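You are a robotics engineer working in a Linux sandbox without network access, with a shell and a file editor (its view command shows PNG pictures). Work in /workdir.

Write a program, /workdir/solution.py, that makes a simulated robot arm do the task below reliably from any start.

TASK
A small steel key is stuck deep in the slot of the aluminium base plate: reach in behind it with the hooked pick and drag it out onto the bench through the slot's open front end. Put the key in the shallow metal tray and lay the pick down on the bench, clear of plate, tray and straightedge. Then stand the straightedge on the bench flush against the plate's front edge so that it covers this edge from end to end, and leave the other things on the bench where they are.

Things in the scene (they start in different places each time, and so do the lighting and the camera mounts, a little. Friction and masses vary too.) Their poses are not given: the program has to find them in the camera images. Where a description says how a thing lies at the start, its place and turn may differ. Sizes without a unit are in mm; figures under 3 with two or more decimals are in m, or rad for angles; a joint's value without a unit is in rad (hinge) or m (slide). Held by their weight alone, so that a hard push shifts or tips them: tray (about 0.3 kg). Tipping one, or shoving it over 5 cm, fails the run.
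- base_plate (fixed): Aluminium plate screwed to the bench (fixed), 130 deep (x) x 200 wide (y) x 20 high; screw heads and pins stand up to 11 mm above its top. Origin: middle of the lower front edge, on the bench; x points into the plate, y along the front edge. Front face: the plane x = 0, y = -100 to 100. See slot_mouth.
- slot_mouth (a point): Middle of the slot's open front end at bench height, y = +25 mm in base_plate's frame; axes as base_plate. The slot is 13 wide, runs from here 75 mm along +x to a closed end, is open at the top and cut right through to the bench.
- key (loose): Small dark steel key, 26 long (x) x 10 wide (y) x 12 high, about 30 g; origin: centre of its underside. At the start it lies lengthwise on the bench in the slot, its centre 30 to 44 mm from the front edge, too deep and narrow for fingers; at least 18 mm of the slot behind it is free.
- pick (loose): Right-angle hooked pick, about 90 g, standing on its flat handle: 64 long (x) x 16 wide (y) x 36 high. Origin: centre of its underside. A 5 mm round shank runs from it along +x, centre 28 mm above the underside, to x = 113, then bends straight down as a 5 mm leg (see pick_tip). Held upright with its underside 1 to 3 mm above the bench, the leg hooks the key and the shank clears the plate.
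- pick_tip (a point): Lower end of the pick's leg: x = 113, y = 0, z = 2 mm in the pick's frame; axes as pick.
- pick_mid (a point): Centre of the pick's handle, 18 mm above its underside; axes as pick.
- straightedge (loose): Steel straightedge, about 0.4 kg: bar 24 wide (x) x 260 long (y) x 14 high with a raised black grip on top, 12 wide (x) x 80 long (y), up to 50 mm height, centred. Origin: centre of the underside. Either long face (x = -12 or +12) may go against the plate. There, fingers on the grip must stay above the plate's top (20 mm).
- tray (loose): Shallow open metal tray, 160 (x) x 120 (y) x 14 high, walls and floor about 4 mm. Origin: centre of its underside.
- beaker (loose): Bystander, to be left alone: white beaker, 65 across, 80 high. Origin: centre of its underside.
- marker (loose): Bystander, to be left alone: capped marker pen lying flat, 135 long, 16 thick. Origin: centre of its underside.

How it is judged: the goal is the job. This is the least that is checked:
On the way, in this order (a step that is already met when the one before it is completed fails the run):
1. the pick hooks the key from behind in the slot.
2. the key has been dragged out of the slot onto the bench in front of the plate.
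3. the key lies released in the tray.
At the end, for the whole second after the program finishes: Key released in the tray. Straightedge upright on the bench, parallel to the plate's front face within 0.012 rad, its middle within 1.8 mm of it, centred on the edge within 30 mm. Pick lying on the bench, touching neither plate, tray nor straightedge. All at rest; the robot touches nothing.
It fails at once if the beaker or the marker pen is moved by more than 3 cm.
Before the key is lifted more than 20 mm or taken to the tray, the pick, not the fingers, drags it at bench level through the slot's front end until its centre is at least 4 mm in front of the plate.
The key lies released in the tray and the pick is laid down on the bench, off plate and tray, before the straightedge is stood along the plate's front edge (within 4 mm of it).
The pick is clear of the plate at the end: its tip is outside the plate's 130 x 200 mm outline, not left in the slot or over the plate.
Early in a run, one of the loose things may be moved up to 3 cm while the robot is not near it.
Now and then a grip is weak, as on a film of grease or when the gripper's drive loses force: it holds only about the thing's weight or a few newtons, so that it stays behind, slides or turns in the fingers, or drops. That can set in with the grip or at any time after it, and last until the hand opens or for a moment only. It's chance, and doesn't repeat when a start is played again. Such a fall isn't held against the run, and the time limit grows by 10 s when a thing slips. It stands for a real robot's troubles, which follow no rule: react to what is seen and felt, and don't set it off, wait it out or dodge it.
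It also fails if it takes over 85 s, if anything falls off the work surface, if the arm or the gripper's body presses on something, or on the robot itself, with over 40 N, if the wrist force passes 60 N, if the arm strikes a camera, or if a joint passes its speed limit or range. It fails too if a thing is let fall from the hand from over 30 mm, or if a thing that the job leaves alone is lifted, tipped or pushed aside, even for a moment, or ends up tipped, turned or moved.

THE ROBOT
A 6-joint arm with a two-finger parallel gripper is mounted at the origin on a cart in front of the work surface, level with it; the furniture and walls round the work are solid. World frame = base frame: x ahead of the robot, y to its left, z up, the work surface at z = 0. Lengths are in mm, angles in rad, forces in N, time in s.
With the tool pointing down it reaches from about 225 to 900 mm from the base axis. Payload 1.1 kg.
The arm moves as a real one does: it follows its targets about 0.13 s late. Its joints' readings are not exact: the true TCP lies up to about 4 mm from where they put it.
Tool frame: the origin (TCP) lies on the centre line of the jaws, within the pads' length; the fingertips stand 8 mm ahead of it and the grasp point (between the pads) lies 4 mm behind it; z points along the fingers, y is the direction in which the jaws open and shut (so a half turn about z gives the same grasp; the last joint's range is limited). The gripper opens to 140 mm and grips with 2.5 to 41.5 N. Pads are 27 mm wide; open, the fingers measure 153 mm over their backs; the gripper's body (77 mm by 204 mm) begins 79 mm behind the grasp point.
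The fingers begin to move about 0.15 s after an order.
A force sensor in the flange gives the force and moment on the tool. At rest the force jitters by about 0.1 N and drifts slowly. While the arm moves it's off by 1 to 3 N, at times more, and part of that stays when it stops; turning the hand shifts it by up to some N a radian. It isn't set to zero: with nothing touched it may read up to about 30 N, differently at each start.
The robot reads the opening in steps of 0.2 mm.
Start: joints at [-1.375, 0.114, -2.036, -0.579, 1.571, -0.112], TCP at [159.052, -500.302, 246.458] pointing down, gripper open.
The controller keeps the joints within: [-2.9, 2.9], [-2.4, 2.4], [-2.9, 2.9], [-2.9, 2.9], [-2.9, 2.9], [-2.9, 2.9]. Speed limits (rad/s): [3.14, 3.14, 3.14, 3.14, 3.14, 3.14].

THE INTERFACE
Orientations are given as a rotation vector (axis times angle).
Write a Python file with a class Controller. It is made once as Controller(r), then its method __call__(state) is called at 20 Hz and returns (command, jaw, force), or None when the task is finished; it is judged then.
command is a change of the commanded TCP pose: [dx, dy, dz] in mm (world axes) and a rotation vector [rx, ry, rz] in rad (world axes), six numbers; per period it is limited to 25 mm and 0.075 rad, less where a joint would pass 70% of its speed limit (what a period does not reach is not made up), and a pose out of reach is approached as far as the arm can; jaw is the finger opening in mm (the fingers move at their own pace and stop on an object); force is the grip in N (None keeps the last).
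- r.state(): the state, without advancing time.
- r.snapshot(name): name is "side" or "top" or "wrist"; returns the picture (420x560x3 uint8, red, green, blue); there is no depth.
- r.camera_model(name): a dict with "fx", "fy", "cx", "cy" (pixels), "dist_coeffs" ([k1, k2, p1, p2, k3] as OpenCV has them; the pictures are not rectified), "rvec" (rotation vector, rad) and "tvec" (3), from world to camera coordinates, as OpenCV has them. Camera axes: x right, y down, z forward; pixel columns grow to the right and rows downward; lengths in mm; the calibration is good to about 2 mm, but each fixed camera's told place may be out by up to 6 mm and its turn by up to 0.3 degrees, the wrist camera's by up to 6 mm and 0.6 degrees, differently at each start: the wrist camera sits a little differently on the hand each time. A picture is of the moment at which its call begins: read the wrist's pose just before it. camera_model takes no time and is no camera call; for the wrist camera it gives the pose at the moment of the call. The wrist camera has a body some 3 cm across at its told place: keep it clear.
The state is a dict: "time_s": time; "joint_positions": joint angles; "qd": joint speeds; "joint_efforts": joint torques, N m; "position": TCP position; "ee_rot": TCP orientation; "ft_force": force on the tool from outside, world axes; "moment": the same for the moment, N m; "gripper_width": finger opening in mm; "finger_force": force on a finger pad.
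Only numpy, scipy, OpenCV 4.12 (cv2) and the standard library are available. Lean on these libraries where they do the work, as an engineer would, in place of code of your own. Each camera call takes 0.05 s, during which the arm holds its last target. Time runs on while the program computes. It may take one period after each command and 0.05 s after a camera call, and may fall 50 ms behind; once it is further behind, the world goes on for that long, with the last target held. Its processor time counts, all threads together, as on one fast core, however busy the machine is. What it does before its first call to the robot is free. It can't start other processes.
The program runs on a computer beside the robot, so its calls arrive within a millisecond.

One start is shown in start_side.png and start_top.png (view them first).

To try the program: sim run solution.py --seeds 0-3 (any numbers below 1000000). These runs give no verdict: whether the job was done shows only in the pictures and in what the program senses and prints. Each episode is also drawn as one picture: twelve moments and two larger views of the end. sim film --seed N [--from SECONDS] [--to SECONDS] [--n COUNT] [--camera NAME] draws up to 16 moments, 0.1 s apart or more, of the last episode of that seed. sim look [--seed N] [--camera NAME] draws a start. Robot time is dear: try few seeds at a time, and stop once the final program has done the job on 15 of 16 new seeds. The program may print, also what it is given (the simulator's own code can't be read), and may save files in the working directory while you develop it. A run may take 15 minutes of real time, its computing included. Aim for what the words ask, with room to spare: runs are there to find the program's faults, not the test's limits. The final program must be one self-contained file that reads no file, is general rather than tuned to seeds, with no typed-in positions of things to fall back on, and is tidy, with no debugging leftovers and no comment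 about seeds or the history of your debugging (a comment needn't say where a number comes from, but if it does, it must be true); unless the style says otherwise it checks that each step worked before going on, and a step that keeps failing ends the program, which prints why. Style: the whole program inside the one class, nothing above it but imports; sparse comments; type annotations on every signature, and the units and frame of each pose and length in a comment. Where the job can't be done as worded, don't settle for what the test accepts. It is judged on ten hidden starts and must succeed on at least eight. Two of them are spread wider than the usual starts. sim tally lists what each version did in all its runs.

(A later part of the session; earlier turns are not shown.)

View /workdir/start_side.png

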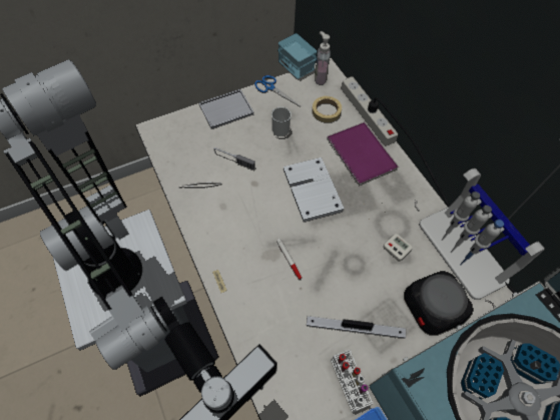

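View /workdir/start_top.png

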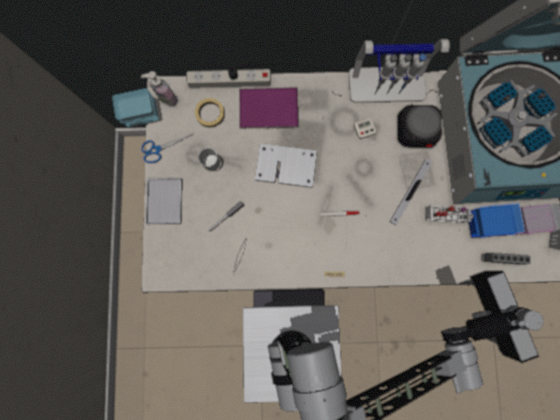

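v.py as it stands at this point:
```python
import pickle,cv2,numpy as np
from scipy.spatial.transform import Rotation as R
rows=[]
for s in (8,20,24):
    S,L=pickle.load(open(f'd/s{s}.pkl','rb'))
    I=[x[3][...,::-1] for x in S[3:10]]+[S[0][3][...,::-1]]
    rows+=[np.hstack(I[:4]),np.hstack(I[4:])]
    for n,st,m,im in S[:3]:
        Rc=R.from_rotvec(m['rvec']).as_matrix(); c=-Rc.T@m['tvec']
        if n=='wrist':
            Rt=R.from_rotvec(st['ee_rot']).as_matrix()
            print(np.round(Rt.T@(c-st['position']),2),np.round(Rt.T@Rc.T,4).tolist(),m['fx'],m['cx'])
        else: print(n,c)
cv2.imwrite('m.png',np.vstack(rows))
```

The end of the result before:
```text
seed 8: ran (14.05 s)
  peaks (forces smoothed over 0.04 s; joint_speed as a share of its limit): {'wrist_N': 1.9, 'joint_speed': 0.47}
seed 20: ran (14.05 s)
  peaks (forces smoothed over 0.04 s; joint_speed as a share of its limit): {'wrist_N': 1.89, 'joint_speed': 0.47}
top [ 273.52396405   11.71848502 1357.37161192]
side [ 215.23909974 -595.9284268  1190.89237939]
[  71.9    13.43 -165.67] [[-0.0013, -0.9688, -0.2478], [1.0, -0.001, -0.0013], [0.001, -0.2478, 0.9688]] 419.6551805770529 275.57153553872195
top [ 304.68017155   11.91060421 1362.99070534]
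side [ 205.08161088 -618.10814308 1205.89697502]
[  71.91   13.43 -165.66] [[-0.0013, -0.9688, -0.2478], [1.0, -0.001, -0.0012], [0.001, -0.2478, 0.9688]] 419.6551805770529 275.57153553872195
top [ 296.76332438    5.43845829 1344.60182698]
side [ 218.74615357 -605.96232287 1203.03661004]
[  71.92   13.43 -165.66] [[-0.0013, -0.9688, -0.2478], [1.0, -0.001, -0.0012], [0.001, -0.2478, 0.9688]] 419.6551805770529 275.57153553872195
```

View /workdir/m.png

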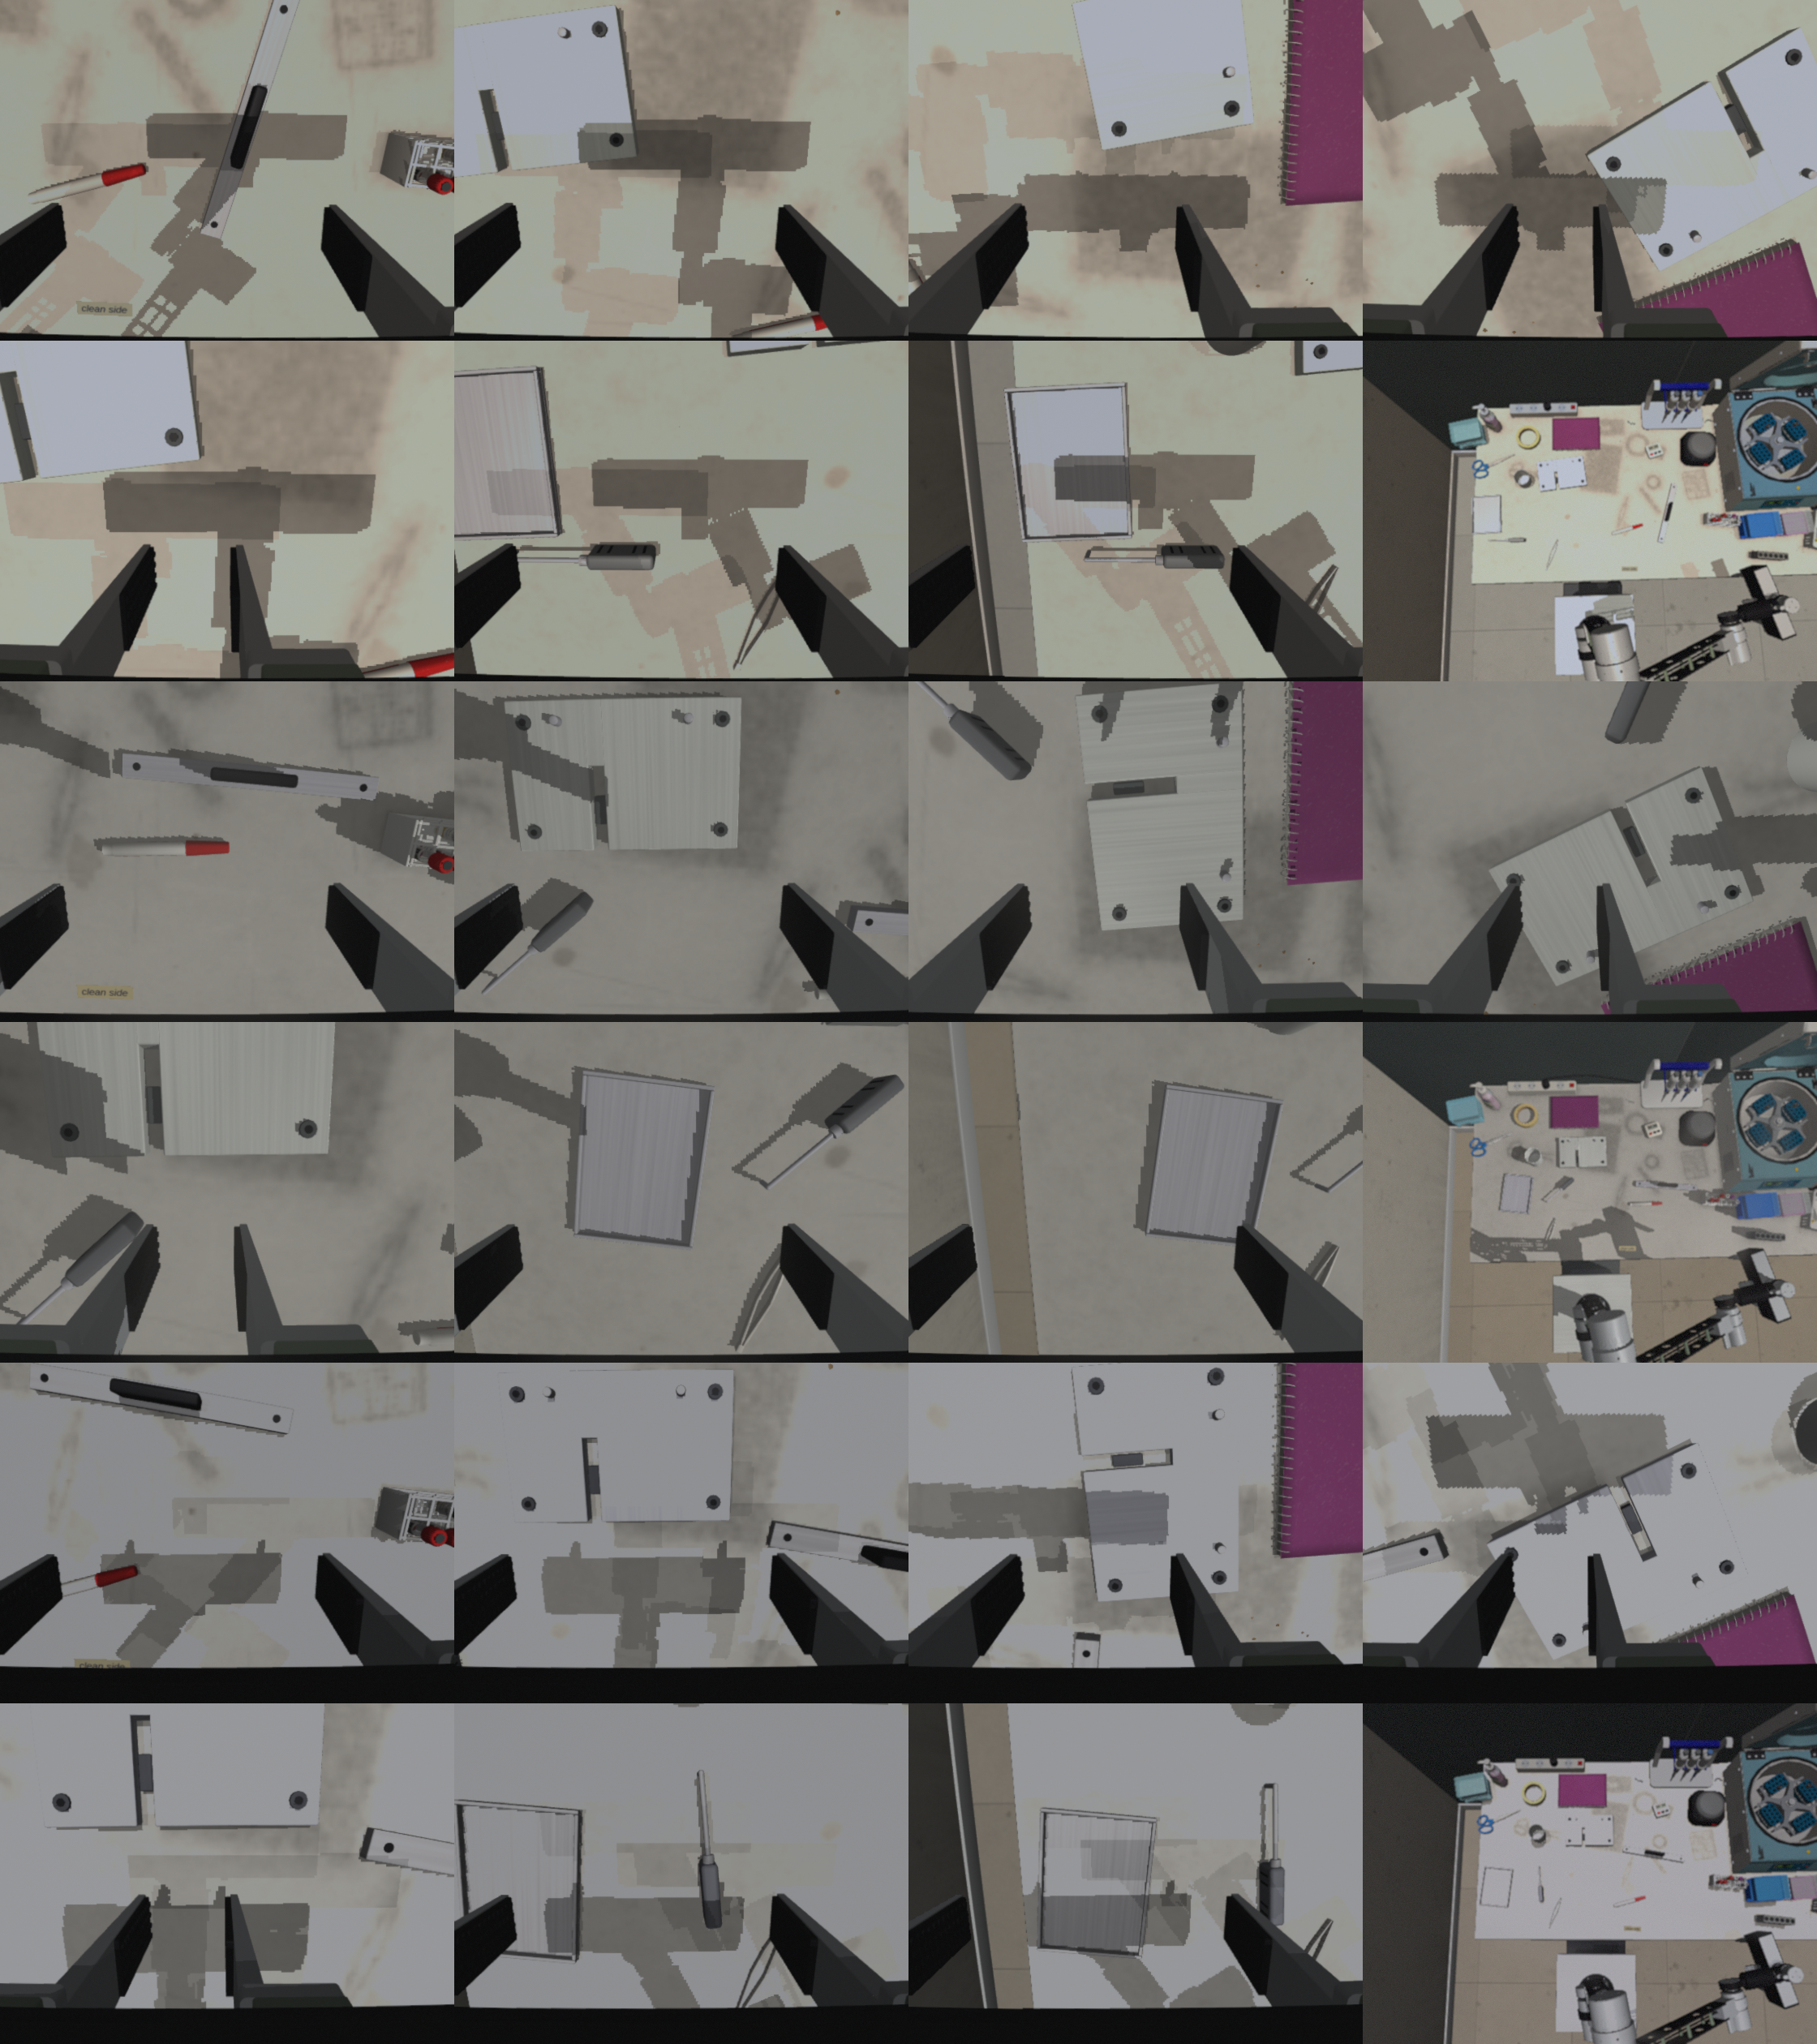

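```bash
cd /workdir; cat > v.py <<'E'
import pickle,cv2,numpy as np
from scipy.spatial.transform import Rotation as R
S,L=pickle.load(open('d/s20.pkl','rb'))
def z(i,x,y,w=200,h=200,k=4):
    a=S[i][3][y:y+h,x:x+w,::-1].astype(np.float32)
    a=cv2.resize(a,None,fx=k,fy=k,interpolation=cv2.INTER_CUBIC)
    return np.clip(255*(np.clip(a,0,None)/150)**.6,0,255).astype(np.uint8)
cv2.imwrite('m.png',np.vstack([np.hstack([z(3,0,220),z(3,360,220)]),np.hstack([z(7,60,220),z(7,260,220)])]))
print([s[1]['gripper_width'] for s in S])
E
python3 v.py
```

View /workdir/m.png

```text
[139.732, 139.732, 139.732, 139.732, 139.732, 80.095, 39.951, 39.951, 139.732, 139.732]
```

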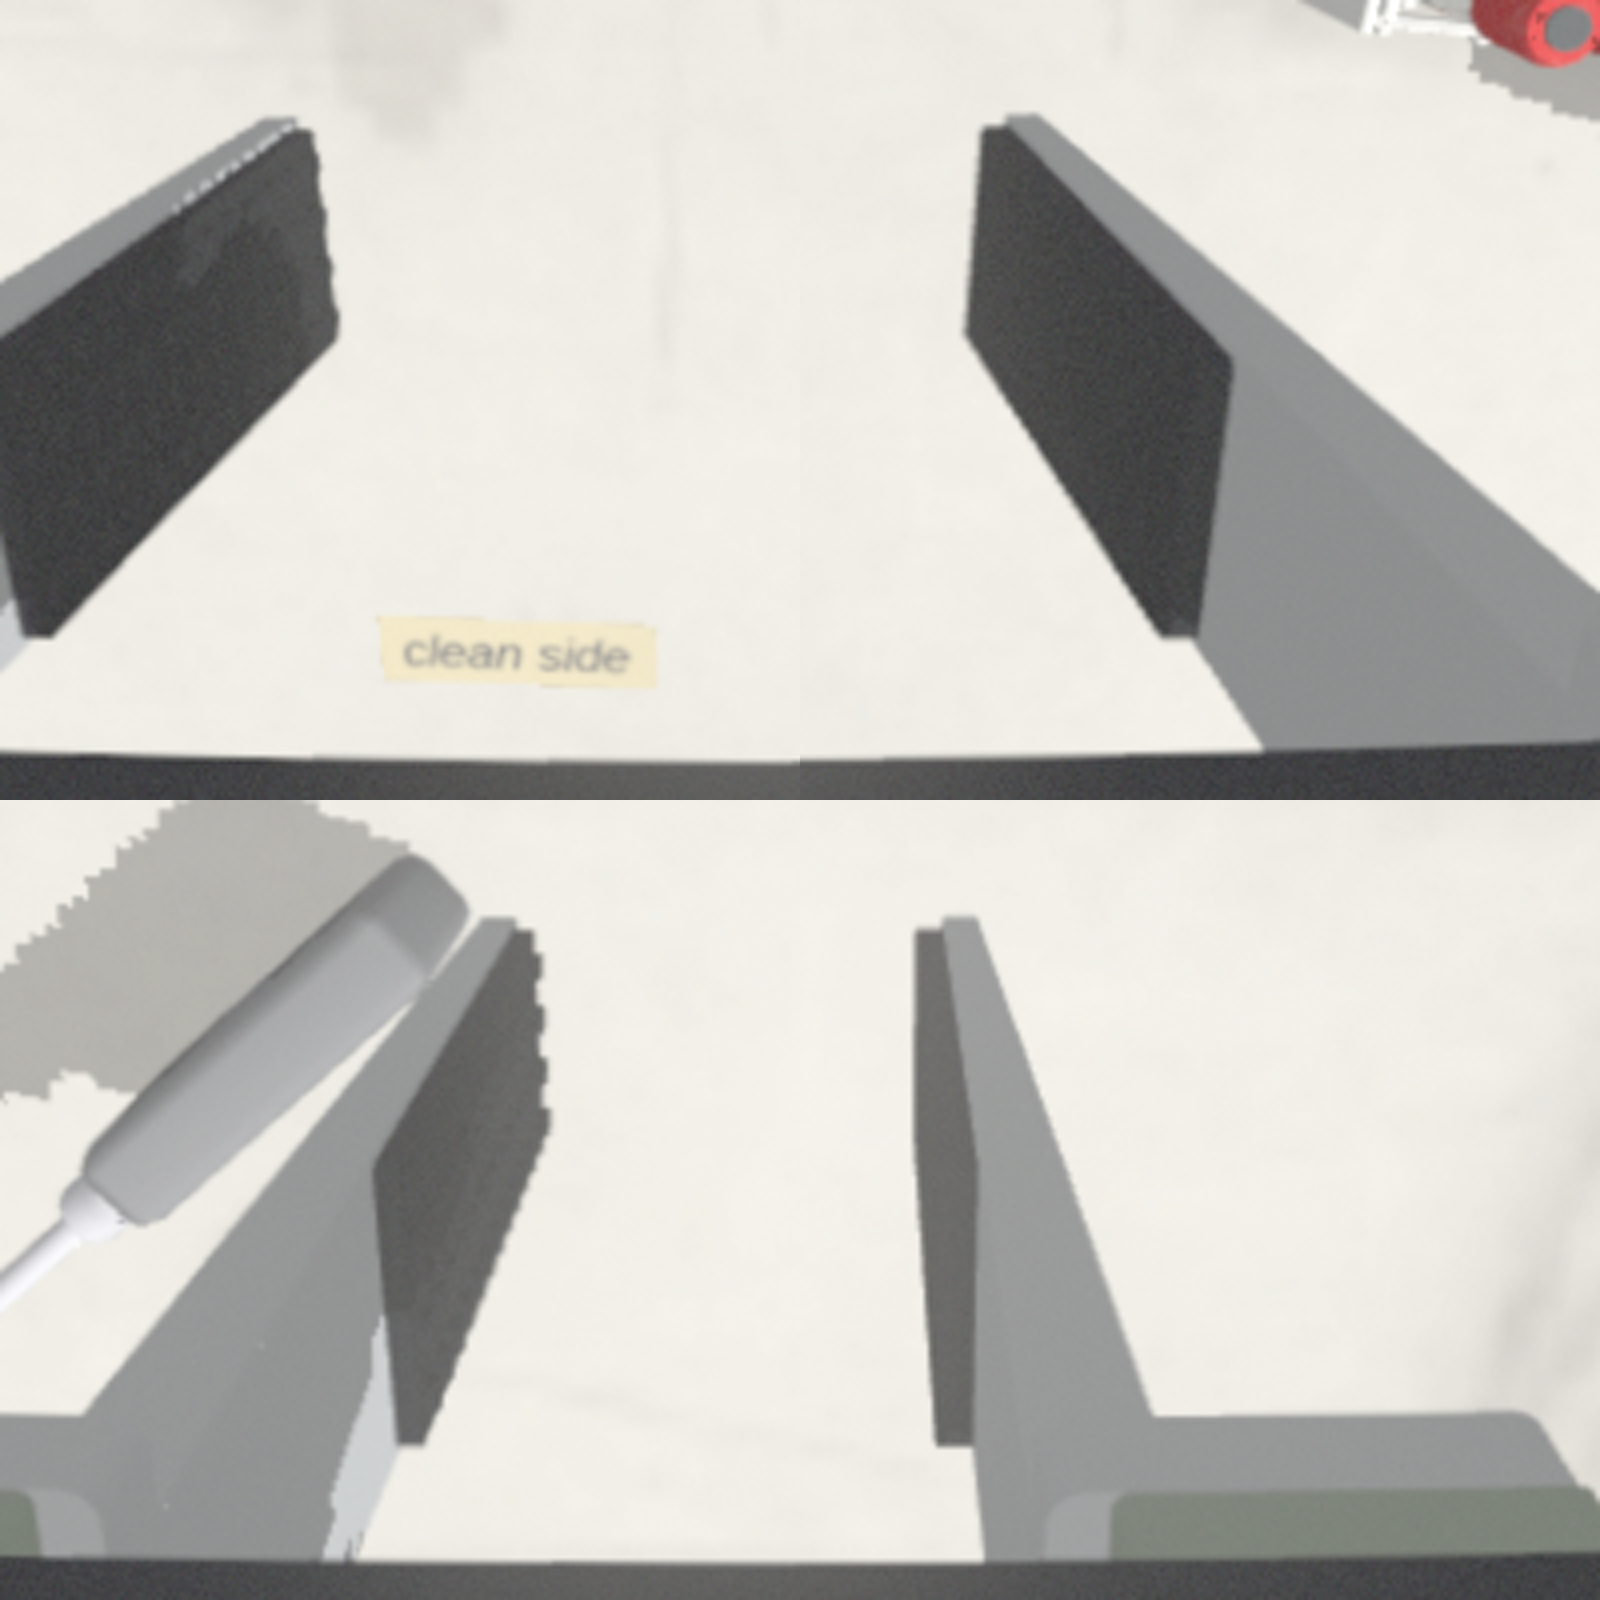

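```bash
cd /workdir; cat > ba.py <<'E'
import pickle,cv2,numpy as np
from scipy.spatial.transform import Rotation as R
from scipy.optimize import least_squares
np.set_printoptions(precision=3,suppress=True,linewidth=160)
def cam(sh,c):
    n,st,m,im=sh
    Rc=R.from_rotvec(m['rvec']).as_matrix(); p=-Rc.T@m['tvec']; Rt=R.from_rotvec(st['ee_rot']).as_matrix()
    return Rt@R.from_rotvec(c[3:]).as_matrix()@Rt.T@Rc.T, p+Rt@c[:3]
def proj(sh,c,P):
    m=sh[2];Rw,p=cam(sh,c); q=(P-p)@Rw; u=q[:,:2]/q[:,2:]; u=u*(1+m['dist_coeffs'][0]*(u**2).sum(1,keepdims=True))
    return u*m['fx']+[m['cx'],m['cy']]
def back(sh,c,uv,z):
    m=sh[2];K=np.array([[m['fx'],0,m['cx']],[0,m['fy'],m['cy']],[0,0,1]])
    u=cv2.undistortPoints(np.array(uv,float).reshape(-1,1,2),K,m['dist_coeffs'])[:,0]
    Rw,p=cam(sh,c); d=np.c_[u,np.ones(len(u))]@Rw.T
    return p+d*((z-p[2])/d[:,2:])
def dots(im):
    g=im.mean(2).astype(np.float32); d=cv2.GaussianBlur(g,(0,0),6)-cv2.GaussianBlur(g,(0,0),2.5)
    out=[]
    for y,x in zip(*np.nonzero((d==cv2.dilate(d,np.ones((15,15))))&(d>10))):
        if not(14<x<545 and 14<y<405):continue
        a=np.linspace(0,6.28,16); ring=lambda r:g[(y+r*np.sin(a)).round().astype(int),(x+r*np.cos(a)).round().astype(int)]
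        if ring(13).min()<g[y,x]*1.5+3: continue
        p=g[y-6:y+7,x-6:x+7]; t=(np.median(ring(7))+g[y,x])/2; w=np.clip((t-p)/(abs(t-g[y,x])+1)+.5,0,1); Y,X=np.mgrid[-6:7,-6:7]; w*=(X*X+Y*Y<42)
        out.append([x+(w*X).sum()/w.sum(),y+(w*Y).sum()/w.sum()])
    return np.array(out)
if __name__=='__main__':
  for s in (8,20,24):
    S,L=pickle.load(open(f'd/s{s}.pkl','rb'))
    obs=[];cl=[]
    for i in (4,5,6,7):
        for uv in dots(S[i][3]):
            P=back(S[i],np.zeros(6),uv,23)[0]
            k=[j for j,q in enumerate(cl) if np.linalg.norm(q-P)<18]
            if not k: cl.append(P);k=[len(cl)-1]
            obs.append((i,k[0],uv))
    good=[j for j in range(len(cl)) if sum(o[1]==j for o in obs)>1]
    obs=[(i,good.index(k),uv) for i,k,uv in obs if k in good]
    def f(x):
        P=np.c_[x[7:].reshape(-1,2),np.full(len(good),x[6])]
        return np.r_[np.concatenate([proj(S[i],x[:6],P[k:k+1])[0]-uv for i,k,uv in obs]),x[:3]/30,x[3:6]/.05,(x[6]-23)]
    r=least_squares(f,np.r_[np.zeros(6),23,np.array(cl)[good,:2].ravel()],loss='soft_l1',f_scale=.5)
    P=r.x[7:].reshape(-1,2);print(s,r.x[:7],len(obs),np.abs(r.fun).mean());print(P);print(np.linalg.norm(P[:,None]-P,axis=2)); print(r.fun)
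    c=r.x[:6]
    if s==20:
        for i,x0,y0,pts,sg in [(3,0,0,[(312,130,0),(339,333,0),(52,637,0),(24,637,3)],-1),(3,360*4-800,0,[(982,128,0),(965,333,0),(1162,637,0),(1197,637,3),(1234,362,3),(1038,114,6.5),(1007,115,3)],1)]:
            st=S[i][1];Rt=R.from_rotvec(st['ee_rot']).as_matrix()
            for X,Y,t in pts:
                uv=[(X+x0+.5)/4-.5,220+(Y+.5)/4-.5]
                a=(back(S[i],c,uv,0)[0]-st['position'])@Rt;b=(back(S[i],c,uv,100)[0]-st['position'])@Rt
                print(a+(b-a)*(sg*(69.87+t)-a[1])/(b-a)[1])
E
python3 ba.py
```

```text
8 [-3.879 -0.253  9.482 -0.006  0.013 -0.008 23.009] 8 0.2712629686015925
[[712.929  75.529]
 [626.884  37.859]
 [717.819  48.599]]
[[ 0.    93.931 27.37 ]
 [93.931  0.    91.568]
 [27.37  91.568  0.   ]]
[-0.838  0.665  0.486 -0.388  0.655  0.044 -0.193  0.076  0.037 -0.146  0.034 -0.588 -0.57   0.14   0.173  0.184 -0.129 -0.008  0.316 -0.127  0.266 -0.167
  0.009]
20 [ 1.456  1.562 -0.304 -0.001  0.002 -0.007 23.   ] 9 0.08015835414030618
[[714.905 -52.871]
 [711.77  117.648]
 [619.762 -54.478]
 [616.715 115.851]]
[[  0.    170.548  95.157 195.214]
 [170.548   0.    195.174  95.072]
 [ 95.157 195.174   0.    170.356]
 [195.214  95.072 170.356   0.   ]]
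[-0.11  -0.124  0.138 -0.119 -0.075  0.109 -0.042  0.139 -0.015  0.063  0.115  0.071  0.015  0.124  0.078 -0.174 -0.107 -0.092  0.049  0.052 -0.01  -0.012
  0.041 -0.13  -0.   ]
[ 13.047 -69.87    3.04 ]
[-11.044 -69.87    3.521]
[-11.569 -69.87  -50.614]
[-12.257 -72.87  -49.787]
[14.888 69.87   0.865]
[-8.517 69.87   0.412]
[ -8.025  69.87  -53.531]
[ -8.363  72.87  -53.112]
[ 15.23   72.87  -52.778]
[15.822 76.37   2.735]
[15.877 72.87   2.221]
24 [-4.978  4.859 -4.288 -0.006  0.002 -0.004 22.996] 19 0.4153427459864994
[[ 715.615  -52.128]
 [ 714.459  118.022]
 [ 712.451   87.356]
 [ 712.983  -22.247]
 [ 620.526  -52.915]
 [ 619.182  116.883]
 [ 587.066 -122.337]]
[[  0.    170.154 139.52   29.997  95.092 194.587 146.473]
 [170.154   0.     30.732 140.277 195.046  95.284 272.032]
 [139.52   30.732   0.    109.604 167.709  97.831 244.321]
 [ 29.997 140.277 109.604   0.     97.411 167.797 160.852]
 [ 95.092 195.046 167.709  97.411   0.    169.804  77.065]
 [194.587  95.284  97.831 167.797 169.804   0.    241.367]
 [146.473 272.032 244.321 160.852  77.065 241.367   0.   ]]
[ 0.202 -0.059  0.419 -0.222 -0.599  1.254 -0.567 -0.607  0.281 -0.088  0.287 -0.189 -1.294  0.976  0.247 -0.221  0.883  0.018 -0.647  0.715  0.105 -0.219
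 -0.112 -0.291 -0.021  1.992 -0.153 -0.529  0.26   2.862  0.25  -0.397 -0.476  0.154 -0.074 -0.225  0.035  0.054 -0.166  0.162 -0.143 -0.115  0.034 -0.085
 -0.004]
```

```bash
cd /workdir; cat > vis.py <<'E'
import cv2
import numpy as np
from scipy.optimize import least_squares
from scipy.spatial.transform import Rotation


class Controller:
    class Shape:
        """Edges of a rigid thing, sampled as points; mm, in the thing's own frame."""

        def __init__(self, level: float, step: float, period: float) -> None:
            self.level = level  # height of the plane on which the thing is searched for
            self.step = step
            self.period = period  # turn after which it looks the same, rad
            # One row per point: place, tangent, two face normals, rounding, darkness, weight.
            self.rows = np.zeros((0, 15))
            self.solids = np.zeros((0, 2, 3))

        def edge(self, a: np.ndarray, b: np.ndarray, n1: np.ndarray, n2: np.ndarray,
                 radius: float, dark: bool, weight: float) -> None:
            length = np.linalg.norm(b - a)
            count = max(1, round(length / self.step))
            new = [np.r_[a + (b - a) * (i + 0.5) / count, (b - a) / length, n1, n2, radius, dark, weight]
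                   for i in range(count)]
            self.rows = np.vstack([self.rows, new])

        def prism(self, outline: list, z0: float, z1: float, radius: float = 0.0,
                  dark: bool = False, weight: float = 1.0) -> None:
            """Upper and lower edges of an anticlockwise outline."""
            up = np.array([0.0, 0.0, 1.0])
            for a, b in zip(outline, outline[1:] + outline[:1]):
                if np.hypot(b[0] - a[0], b[1] - a[1]) < 1:
                    continue
                out = np.cross(np.r_[b, 0] - np.r_[a, 0], up)
                out /= np.linalg.norm(out)
                self.edge(np.r_[a, z1], np.r_[b, z1], up, out, radius, dark, weight)
                self.edge(np.r_[a, z0], np.r_[b, z0], -up, out, radius, dark, weight / 2 if z0 <= radius else weight)

        def box(self, low: tuple, high: tuple, radius: float = 0.0, dark: bool = False, weight: float = 1.0) -> None:
            (x0, y0, z0), (x1, y1, z1) = np.add(low, radius), np.subtract(high, radius)
            self.prism([(x0, y0), (x1, y0), (x1, y1), (x0, y1)], z0, z1, radius, dark, weight)
            if z1 - z0 > 15:
                for x, nx in ((x0, -1), (x1, 1)):
                    for y, ny in ((y0, -1), (y1, 1)):
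                        self.edge(np.r_[x, y, z0], np.r_[x, y, z1], np.r_[nx, 0, 0], np.r_[0, ny, 0],
                                  radius, dark, weight)
            self.solid(np.add(low, radius / 3), np.subtract(high, radius / 3))

        def disc(self, centre: tuple, radius: float, count: int, dark: bool, weight: float) -> None:
            for angle in np.arange(count) * 2 * np.pi / count:
                out = np.array([np.cos(angle), np.sin(angle), 0.0])
                row = np.r_[centre + radius * out, -out[1], out[0], 0, 0, 0, 1, 1e-3 * out - [0, 0, 1], 0, dark, weight]
                self.rows = np.vstack([self.rows, row])

        def solid(self, low: tuple, high: tuple) -> None:
            self.solids = np.concatenate([self.solids, [[np.add(low, 0.2), np.subtract(high, 0.2)]]])

        def seen_from(self, eye: np.ndarray) -> tuple:
            """Visible edge points, their tangents (the outside on their right), darkness and weight."""
            point, tangent, n1, n2 = (self.rows[:, i:i + 3] for i in (0, 3, 6, 9))
            radius, dark, weight = self.rows[:, 12:].T
            sight = eye - point
            front1, front2 = (n1 * sight).sum(1) > 0, (n2 * sight).sum(1) > 0
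            rim = front1 != front2
            out = np.cross(tangent, sight)
            sign = np.where((out * (n1 + n2)).sum(1) < 0, -1.0, 1.0)[:, None]
            point = point + radius[:, None] * sign * out / np.linalg.norm(out, axis=1, keepdims=True)
            cuts = (self.solids[:, :, None] - point) / (sight + 1e-9)
            enter, leave = cuts.min(1).max(2), cuts.max(1).min(2)
            hidden = ((enter < leave) & (leave > 0)).any(0)
            keep = (rim | (front1 & front2 & (radius == 0))) & ~hidden
            return point[keep], (sign * tangent)[keep], (dark * rim)[keep] > 0, weight[keep]

    class View:
        """A picture with its camera; `pose` takes camera to world coordinates, mm."""

        def __init__(self, image: np.ndarray, model: dict, pose: np.ndarray) -> None:
            self.image = image.astype(np.float32)
            self.focal = np.array([model["fx"], model["fy"]])
            self.centre = np.array([model["cx"], model["cy"]])
            self.k1, self.k2 = model["dist_coeffs"][:2]
            self.pose = pose
            self.free = np.zeros(image.shape[:2], np.float32)
            self.free[3:-3, 3:-3] = 1

        def project(self, points: np.ndarray, frame: np.ndarray | None = None) -> np.ndarray:
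            """Pixels of points given in `frame` (default: world)."""
            move = np.linalg.inv(self.pose) if frame is None else np.linalg.solve(self.pose, frame)
            local = points @ move[:3, :3].T + move[:3, 3]
            flat = local[..., :2] / np.maximum(local[..., 2:], 1.0)
            r2 = np.minimum((flat ** 2).sum(-1, keepdims=True), 2.0)
            return flat * (1 + self.k1 * r2 + self.k2 * r2 ** 2) * self.focal + self.centre

        def hide(self, points: np.ndarray, frame: np.ndarray) -> None:
            hull = cv2.convexHull(self.project(points, frame).round().astype(np.int32))
            cv2.fillConvexPoly(self.free, hull, 0)

        @staticmethod
        def sample(image: np.ndarray, pixels: np.ndarray) -> np.ndarray:
            return cv2.remap(image, pixels.astype(np.float32), None, cv2.INTER_LINEAR)

    @staticmethod
    def frame(x: float, y: float, yaw: float, z: float = 0.0) -> np.ndarray:
        c, s = np.cos(yaw), np.sin(yaw)
        return np.array([[c, -s, 0, x], [s, c, 0, y], [0, 0, 1, z], [0, 0, 0, 1]])

    @staticmethod
    def rigid(shift: np.ndarray, turn: np.ndarray) -> np.ndarray:
        pose = np.eye(4)
        pose[:3, :3], pose[:3, 3] = Rotation.from_rotvec(turn).as_matrix(), shift
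        return pose

    def fit(self, view, shape, place, start, spread, reach: float):
        """Fit the frame `place(values)` of a shape to the edges within `reach` pixels; also returns the share found."""
        values, spread = np.array(start, float), np.array(spread, float)
        rng = np.random.default_rng(0)
        support = 0.0
        for width in (reach, 2.5, 1.5):
            pose = place(values)
            points, tangents, dark, weight = shape.seen_from(np.linalg.solve(pose, view.pose)[:3, 3])
            pixels = view.project(points, pose)
            free = view.sample(view.free, pixels[None])[0] > 0.99
            if weight[free].sum() < 0.3 * weight.sum():
                return values, 0.0
            share = weight[free].sum() / weight.sum()
            points, tangents, dark, weight, pixels = (a[free] for a in (points, tangents, dark, weight, pixels))
            along = view.project(points + 0.1 * tangents, pose) - pixels
            along /= np.linalg.norm(along, axis=1, keepdims=True)
            out = np.c_[-along[:, 1], along[:, 0]]
            slope = np.stack([((view.project(points, place(values + 0.01 * d)) - pixels) * out).sum(1) * 100
                              for d in np.diag(spread)], 1)

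            offsets = np.arange(-2 * round(width) - 6, 2 * round(width) + 7) / 2
            line = pixels[:, None] + offsets[:, None] * out[:, None]
            colour = sum(view.sample(view.image, line + k * along[:, None]) for k in (-1, 0, 1)) / 3
            change = (colour[:, 2:] - colour[:, :-2]) / (colour.mean((1, 2), keepdims=True) + 15)
            offsets = offsets[1:-1]
            contrast = np.where(dark[:, None], np.maximum(change.mean(2), 0), np.sqrt((change ** 2).mean(2)))
            contrast *= view.sample(view.free, line[:, 1:-1]) > 0.99
            crest = np.zeros(contrast.shape, bool)
            crest[:, 1:-1] = (contrast[:, 1:-1] > contrast[:, :-2]) & (contrast[:, 1:-1] >= contrast[:, 2:])
            strength = crest * contrast ** 2 / (contrast ** 2 + 0.03 ** 2)
            ahead, behind = np.roll(contrast, -1, 1), np.roll(contrast, 1, 1)
            peaks = offsets + crest * 0.25 * (ahead - behind) / np.maximum(2 * contrast - ahead - behind, 1e-9)

            index = np.arange(len(points))
            step = np.zeros(len(values))
            if width > 2.5:
                scale = min(1.0, 0.5 * width / np.sqrt((slope ** 2).sum(1).mean()))
                for blur in (width / 4, width / 7, width / 12):
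                    soft = max(blur, 0.7)
                    near = (strength[:, None] * np.exp(-0.5 * ((offsets[:, None] - offsets) / soft) ** 2)).max(2)
                    trials = np.vstack([step, step + scale * rng.normal(size=(400, len(values)))])
                    cells = np.clip(np.rint(2 * (trials @ slope.T - offsets[0])), 0, len(offsets) - 1).astype(int)
                    step = trials[np.argmax(near[index, cells] @ weight)]
                    scale *= 0.4
            for window in (1.5, 1.0, 0.7) if width > 1.5 else (0.7, 0.7):
                pull = strength * np.exp(-0.5 * ((peaks - (slope @ step)[:, None]) / window) ** 2)
                best = pull.argmax(1)
                trust = weight * pull[index, best]
                step = np.linalg.solve(slope.T * trust @ slope + np.eye(len(values)),
                                       slope.T * trust @ peaks[index, best] - (values - start) / spread)
            values = values + step * spread
            support = float(trust.sum() / weight.sum() * share ** 0.3)
        return values, support

    def search(self, view, shape, centre, half, cell: float, yaws, count: int, z: float = 0.0):
        """Likeliest poses (x, y in mm, yaw; world) of a shape within `half` (x, y) of `centre`."""
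        eye = view.pose[:3, 3]
        level = shape.level + z
        margin = int(np.linalg.norm(shape.rows[:, :2], axis=1).max() * 1.2 / cell) + 8
        nx, ny = (int(h / cell) for h in half)
        xs = centre[0] + cell * np.arange(-nx - margin, nx + margin + 1)
        ys = centre[1] + cell * np.arange(-ny - margin, ny + margin + 1)
        pixels = view.project(np.stack(np.meshgrid(xs, ys, [level], indexing="ij"), -1)[:, :, 0])
        blur = 0.4 * cell * view.focal[0] / (eye[2] - level)
        flat = np.log(view.sample(cv2.GaussianBlur(view.image, (0, 0), blur), pixels) + 15)
        free = cv2.erode(view.sample(view.free, pixels), np.ones((3, 3))) > 0.99
        gx, gy = (cv2.Sobel(flat, -1, dx, dy, scale=1 / 8) for dx, dy in ((0, 1), (1, 0)))
        power = (gx ** 2 + gy ** 2).mean(2)
        gain = free / np.sqrt(power + 0.03 ** 2)
        signed = gx.mean(2) * gain, gy.mean(2) * gain
        gain = gain / np.sqrt(power + 1e-9)
        unsigned = (gx ** 2 - gy ** 2).mean(2) * gain, 2 * (gx * gy).mean(2) * gain
        angles = np.arange(24) * np.pi / 12
        maps = {}
        for k, a in enumerate(angles):
            match = unsigned[0] * np.cos(2 * a) + unsigned[1] * np.sin(2 * a)
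            rising = signed[0] * np.cos(a) + signed[1] * np.sin(a)
            maps[k, False] = match.astype(np.float32)
            maps[k, True] = np.where(rising > 0, match, -0.3 * np.abs(match)).astype(np.float32)

        best = np.full((2 * nx + 1, 2 * ny + 1), -1.0, np.float32)
        best_yaw = np.zeros(best.shape)
        for yaw in yaws:
            pose = self.frame(centre[0], centre[1], yaw, z)
            points, tangents, dark, weight = shape.seen_from(np.linalg.solve(pose, view.pose)[:3, 3])
            ends = np.stack([points, points + 0.1 * tangents]) @ pose[:3, :3].T + pose[:3, 3] - eye
            ends = (eye + ends * (level - eye[2]) / ends[..., 2:])[..., :2]
            along = ends[1] - ends[0]
            turns = np.rint(np.arctan2(-along[:, 0], along[:, 1]) * 12 / np.pi).astype(int) % 24
            cells = np.clip(np.rint((ends[0] - centre[:2]) / cell).astype(int) + margin, 0, 2 * margin)
            score = np.zeros_like(best)
            for (i, j), k, d, w in zip(cells.tolist(), turns.tolist(), dark.tolist(), (weight / weight.sum()).tolist()):
                cv2.scaleAdd(maps[k, d][i:i + 2 * nx + 1, j:j + 2 * ny + 1], w, score, score)
            best_yaw[score > best] = yaw
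            best = np.maximum(best, score)
        peaks = np.argwhere(best == cv2.dilate(best, np.ones((5, 5))))
        peaks = peaks[np.argsort(-best[tuple(peaks.T)])[:count]]
        return [(np.array([xs[i + margin], ys[j + margin], best_yaw[i, j]]), float(best[i, j])) for i, j in peaks]
E
cat > ortho.py <<'E'
from ba import *
S,L=pickle.load(open('d/s20.pkl','rb')); c=np.array([1.456,1.562,-0.304,-0.001,0.002,-0.007])
def ortho(sh,c,x,y,z,w,h,k):
    X,Y=np.meshgrid(x-(np.arange(h*k)-h*k/2)/k,y-(np.arange(w*k)-w*k/2)/k,indexing='ij')
    uv=proj(sh,c,np.c_[X.ravel(),Y.ravel(),np.full(X.size,z)]).reshape(h*k,w*k,2).astype(np.float32)
    return cv2.remap(cv2.convertScaleAbs(sh[3][...,::-1],alpha=1.6),uv,None,cv2.INTER_CUBIC)
a=ortho(S[4],c,665,30,20,300,160,5); b=ortho(S[3],c,545,-265,14,300,70,5)
S,L=pickle.load(open('d/s24.pkl','rb')); c=np.array([-4.978,4.859,-4.288,-0.006,0.002,-0.004])
d=ortho(S[8],c,460,230,30,300,170,5)
cv2.imwrite('m.png',np.vstack([a,b,d]))
E
python3 ortho.py
```

View /workdir/m.png

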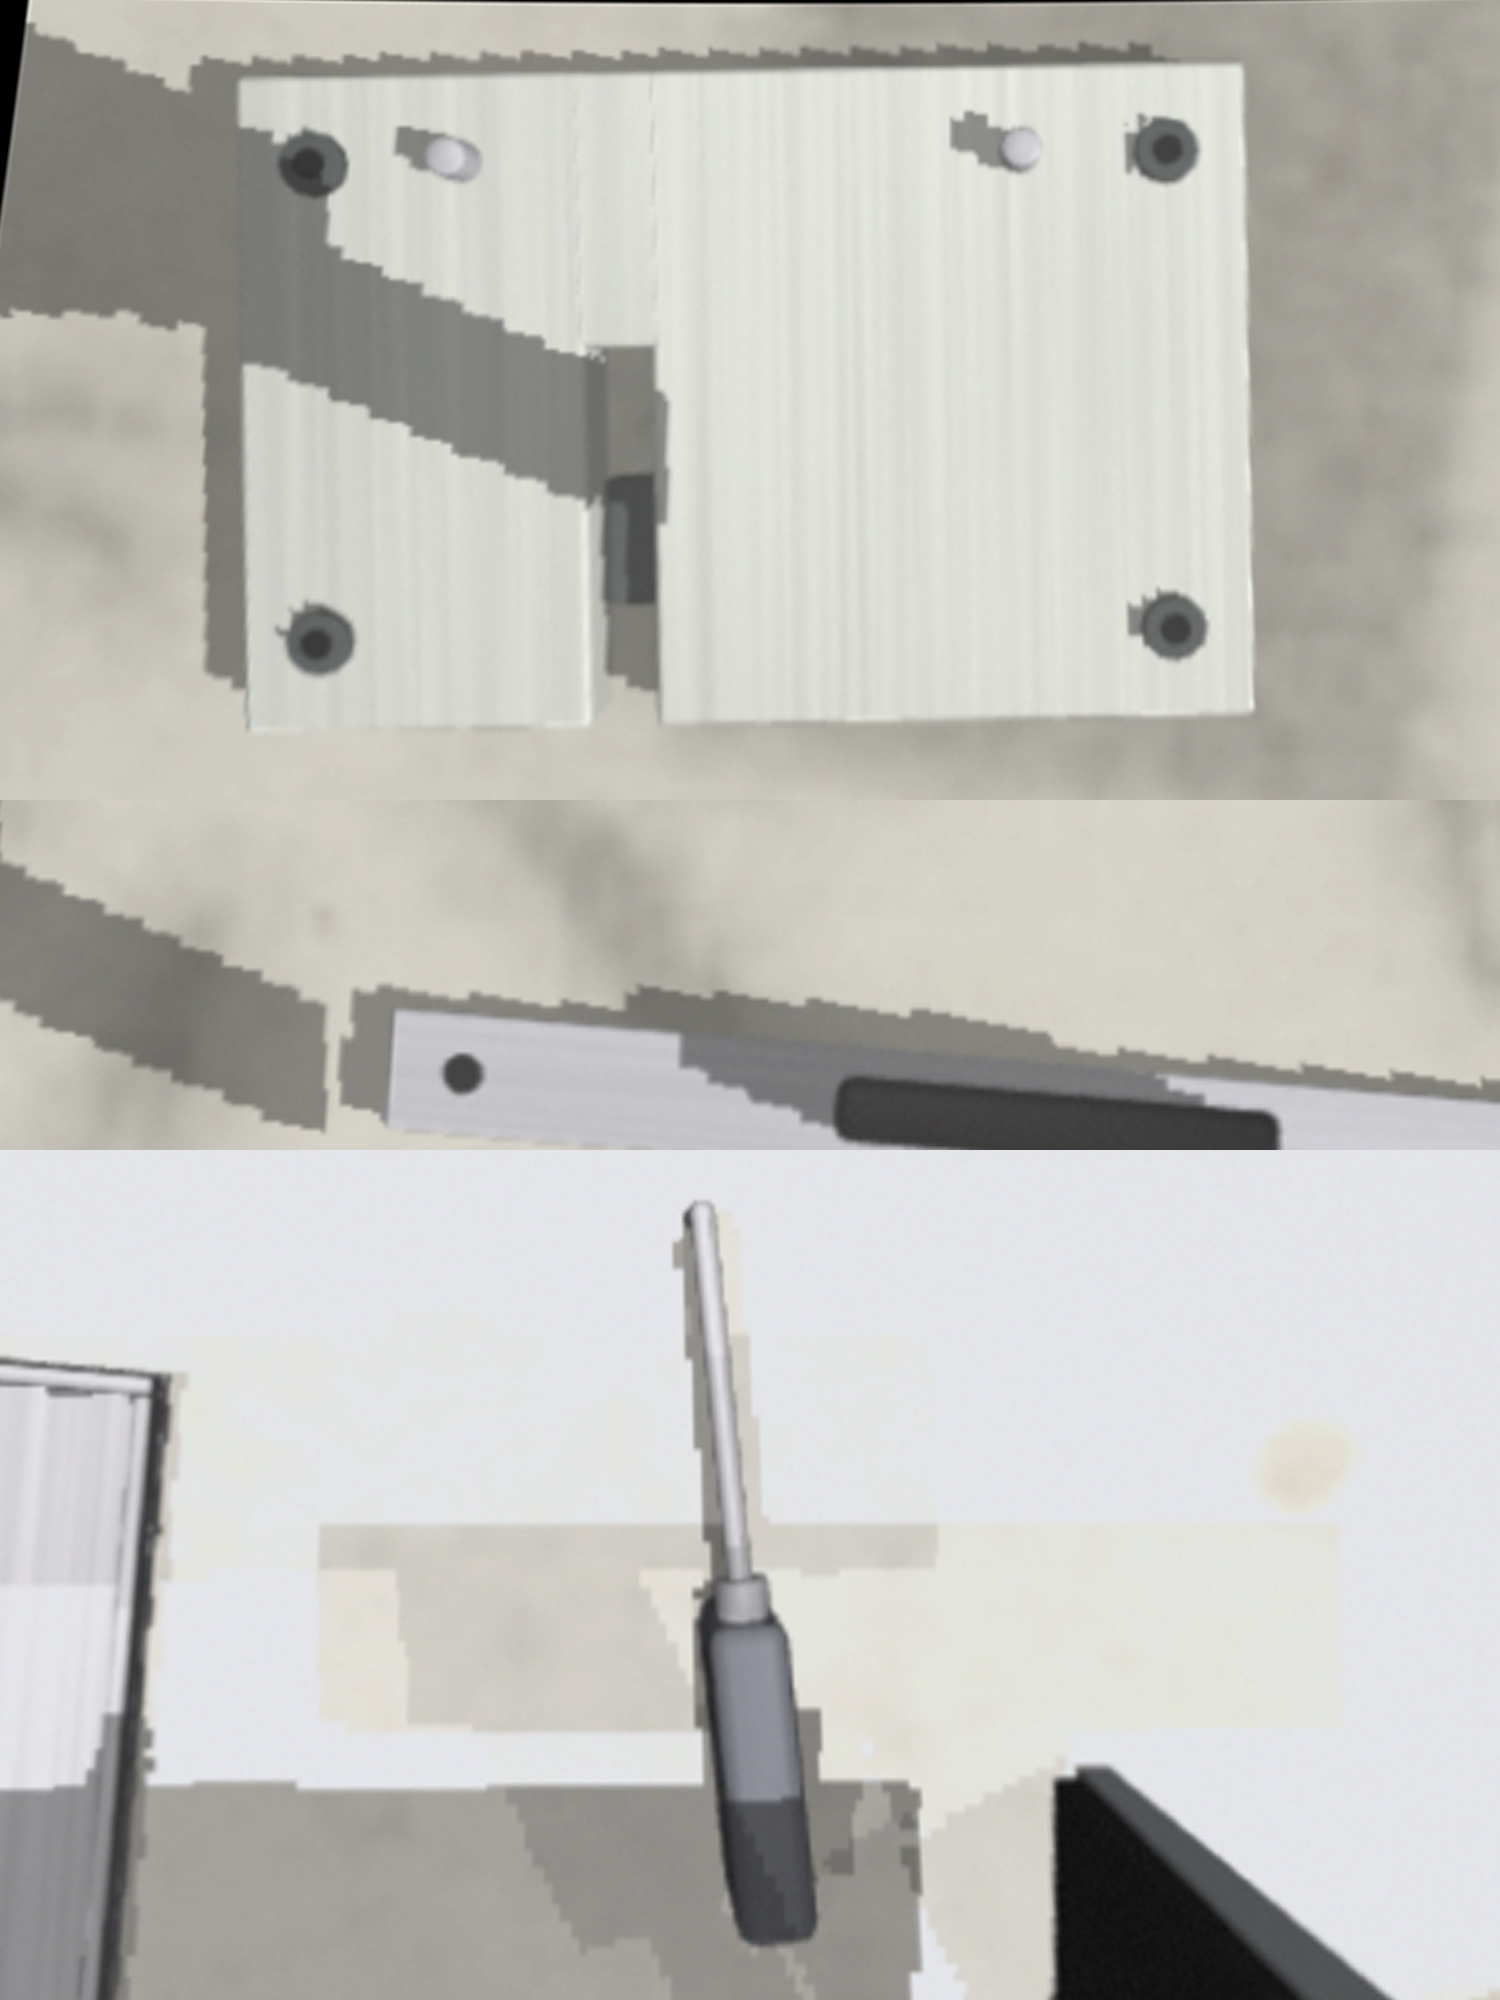

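```bash
cd /workdir; cat > geo.py <<'E'
from ba import *
from vis import Controller as C
import time
c=C()
def pads(w,g):
    hw,zt,zb,th,dy,hw2=g
    s=C.Shape(0,3,1); A=np.array
    for sg in (-1,1):
        y=sg*(w/2+dy); yo=y+sg*th
        inn=A([0,-sg,0.])
        s.edge(A([-hw,y,zt]),A([hw,y,zt]),inn,A([0,0,1.]),0,True,1)
        s.edge(A([-hw,y,zt]),A([-hw2,y,zb]),inn,A([-1,0,0.]),0,True,1)
        s.edge(A([hw,yo,zt]),A([hw2,yo,zb]),-inn,A([1,0,0.]),0,True,1)
        s.edge(A([-hw2,yo,zb]),A([hw2,yo,zb]),-inn,A([0,0,-1.]),0,True,1)
        s.edge(A([-hw2,y,zb]),A([-hw2,yo,zb]),A([-1,0,0.]),A([0,0,-1.]),0,True,1)
    return s
def plate(h):
    s=C.Shape(20,8,6.28)
    s.prism([(0,-100),(130,-100),(130,100),(0,100),(0,31.5),(75,31.5),(75,18.5),(0,18.5)],0,20)
    s.solid((0,-100,0),(130,18.5,20));s.solid((0,31.5,0),(130,100,20));s.solid((75,0,0),(130,50,20))
    for x in h[:2]:
        for y in (-85,85):
            s.disc(np.array([x,y,h[2]]),3,6,True,1); s.disc(np.array([x,y,h[2]]),6.5,8,True,.5)
    return s
def tool(st): return C.rigid(st['position'],st['ee_rot'])
def told(sh):
    m=sh[2]; return np.linalg.inv(C.rigid(m['tvec'],m['rvec']))
def mk(sh,cc):
    T=tool(sh[1]); M=np.linalg.solve(T,told(sh)); M=M.copy(); M[:3,3]+=cc[:3]; M[:3,:3]=R.from_rotvec(cc[3:]).as_matrix()@M[:3,:3]
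    return T@M
def meas(v,shape,pose,W=1.5):
    P,T,d,w=shape.seen_from(np.linalg.solve(pose,v.pose)[:3,3]); px=v.project(P,pose); al=v.project(P+.1*T,pose)-px; al/=np.linalg.norm(al,axis=1)[:,None]; out=np.c_[-al[:,1],al[:,0]]
    o=np.arange(-W-.5,W+.51,.25); ln=px[:,None]+o[:,None]*out[:,None]; col=sum(v.sample(v.image,ln+k*al[:,None]) for k in(-1,0,1))/3
    ch=(col[:,4:]-col[:,:-4])/(col.mean((1,2),keepdims=True)+15); cn=np.where(d[:,None],ch.mean(2),np.sqrt((ch**2).mean(2))); o=o[2:-2]
    k=cn.argmax(1); ok=(k>0)&(k<len(o)-1)&(cn.max(1)>.04)&(v.sample(v.free,px[None])[0]>.99)
    return P,T,out,o[k],ok,px
if __name__=='__main__':
  D={s:pickle.load(open(f'd/s{s}.pkl','rb'))[0] for s in (8,20,24)}
  g=np.array([11.7,2,-52,3,0,11.7]); h=np.array([18,113,23.])
  CC={};PP={}
  for s,S in D.items():
    for i in range(2,10):
        sh=S[i]; v=C.View(sh[3],sh[2],mk(sh,np.zeros(6))); T=tool(sh[1]); v0=v.pose.copy()
        t=time.time()
        x,q=c.fit(v,pads(sh[1]['gripper_width'],g),lambda x:v0@np.linalg.inv(mk(sh,x))@T,np.zeros(6),[4,4,4,.007,.007,.007],22)
        print(s,i,x[:3],x[3:]*1000,round(q,2),round(time.time()-t,3))
        if i==4: CC[s]=x
    for i in range(4,8):
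        sh=S[i]; v=C.View(sh[3],sh[2],mk(sh,CC[s])); t=time.time()
        r=c.search(v,plate(h),[600,20],[60,100],3,np.arange(-.4,.4,.05),1)[0]
        x,q=c.fit(v,plate(h),lambda x:C.frame(*x),np.r_[r[0],0],[3,3,.03,3],8)
        print('plate',r,x,round(q,2),time.time()-t)
        if i==4:PP[s]=x
  pickle.dump((CC,PP),open('d/init.pkl','wb'))
E
python3 geo.py
```

```text
8 2 [ 1.276  3.327 -1.81 ] [ 0.556 -0.303 -3.616] 0.69 0.017
8 3 [ 1.24   3.222 -1.865] [-0.016 -0.2   -3.61 ] 0.69 0.013
8 4 [ 1.291  3.254 -1.832] [ 0.127 -0.533 -3.548] 0.7 0.013
8 5 [ 1.182  3.328 -2.587] [ 1.866  1.415 -6.806] 0.89 0.012
8 6 [ 1.459  3.329 -2.7  ] [ 3.438 -0.115 -9.923] 0.89 0.018
8 7 [ 1.411  3.337 -2.727] [ 3.303  0.104 -9.597] 0.88 0.01
8 8 [ 1.238  3.124 -1.888] [-0.467 -0.126 -3.864] 0.69 0.014
8 9 [ 1.204  3.289 -1.829] [ 0.235 -0.007 -3.51 ] 0.7 0.011
plate (array([597.  , 119.  ,   0.15]), 0.4443912208080292) [599.392 120.832   0.109   0.588] 0.62 0.03342866897583008
plate (array([600.  , 119.  ,   0.15]), 0.2915818989276886) [601.    120.319   0.111   0.482] 0.62 0.03077864646911621
plate (array([600.  , 119.  ,   0.15]), 0.5026861429214478) [601.48  121.562   0.112   2.221] 0.72 0.0329129695892334
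plate (array([600. , 119. ,   0.1]), 0.2731102406978607) [599.858 120.159   0.11    2.104] 0.57 0.03026437759399414
20 2 [ 0.099  0.791 -0.609] [-3.968 -0.265 -0.676] 0.65 0.014
20 3 [ 0.227  1.184 -0.394] [-2.539 -1.753  1.154] 0.68 0.01
20 4 [ 0.231  1.173 -0.408] [-2.618 -1.665  1.07 ] 0.67 0.009
20 5 [-0.597  0.232 -1.634] [-5.804  3.191 -2.85 ] 0.86 0.01
20 6 [-0.33   0.108 -1.739] [-5.301  1.475 -6.118] 0.9 0.01
20 7 [-0.296  0.094 -1.77 ] [-5.395  1.171 -6.112] 0.9 0.012
20 8 [ 0.208  1.216 -0.364] [-2.38  -2.006  1.136] 0.67 0.009
20 9 [ 0.214  1.257 -0.312] [-2.259 -2.047  1.066] 0.68 0.012
plate (array([600.,  32.,  -0.]), 0.7080923318862915) [598.791  30.224   0.008   1.033] 0.68 0.03333306312561035
plate (array([600.,  29.,  -0.]), 0.6871510148048401) [600.232  28.295   0.009   1.008] 0.71 0.03214883804321289
plate (array([603.,  29.,  -0.]), 0.6580565571784973) [601.725  29.061   0.01    1.827] 0.7 0.033911705017089844
plate (array([600.,  29.,  -0.]), 0.4489111304283142) [599.449  29.673   0.01    1.466] 0.54 0.030323028564453125
24 2 [-4.347  5.204 -4.831] [-8.148 -4.335  4.463] 0.66 0.009
24 3 [-4.658  5.27  -0.734] [-17.555  -5.647  14.523] 0.47 0.01
24 4 [-4.556  5.082 -0.894] [-17.948  -5.758  13.787] 0.47 0.01
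24 5 [-4.278  4.954 -5.473] [-7.277 -3.492 -0.965] 0.85 0.014
24 6 [-4.217  5.121 -5.655] [-5.752 -3.627 -2.658] 0.91 0.011
24 7 [-4.278  5.09  -5.594] [-5.593 -4.012 -3.078] 0.92 0.012
24 8 [-4.559  5.029 -1.482] [-16.197  -5.513  11.542] 0.47 0.009
24 9 [-3.868  3.643 -6.473] [-9.763 -6.633 -3.605] 0.62 0.011
plate (array([600.,  29.,  -0.]), 0.5164351463317871) [601.514  28.85   -0.009  -3.226] 0.55 0.03256058692932129
plate (array([606.,  29.,  -0.]), 0.4616192579269409) [605.274  30.217  -0.009  -2.397] 0.62 0.032174110412597656
plate (array([603.,  32.,  -0.]), 0.4640498161315918) [605.021  34.095  -0.011  -1.688] 0.61 0.03668045997619629
plate (array([603.,  29.,  -0.]), 0.3631025552749634) [601.604  28.927  -0.011  -1.788] 0.56 0.031182527542114258
```

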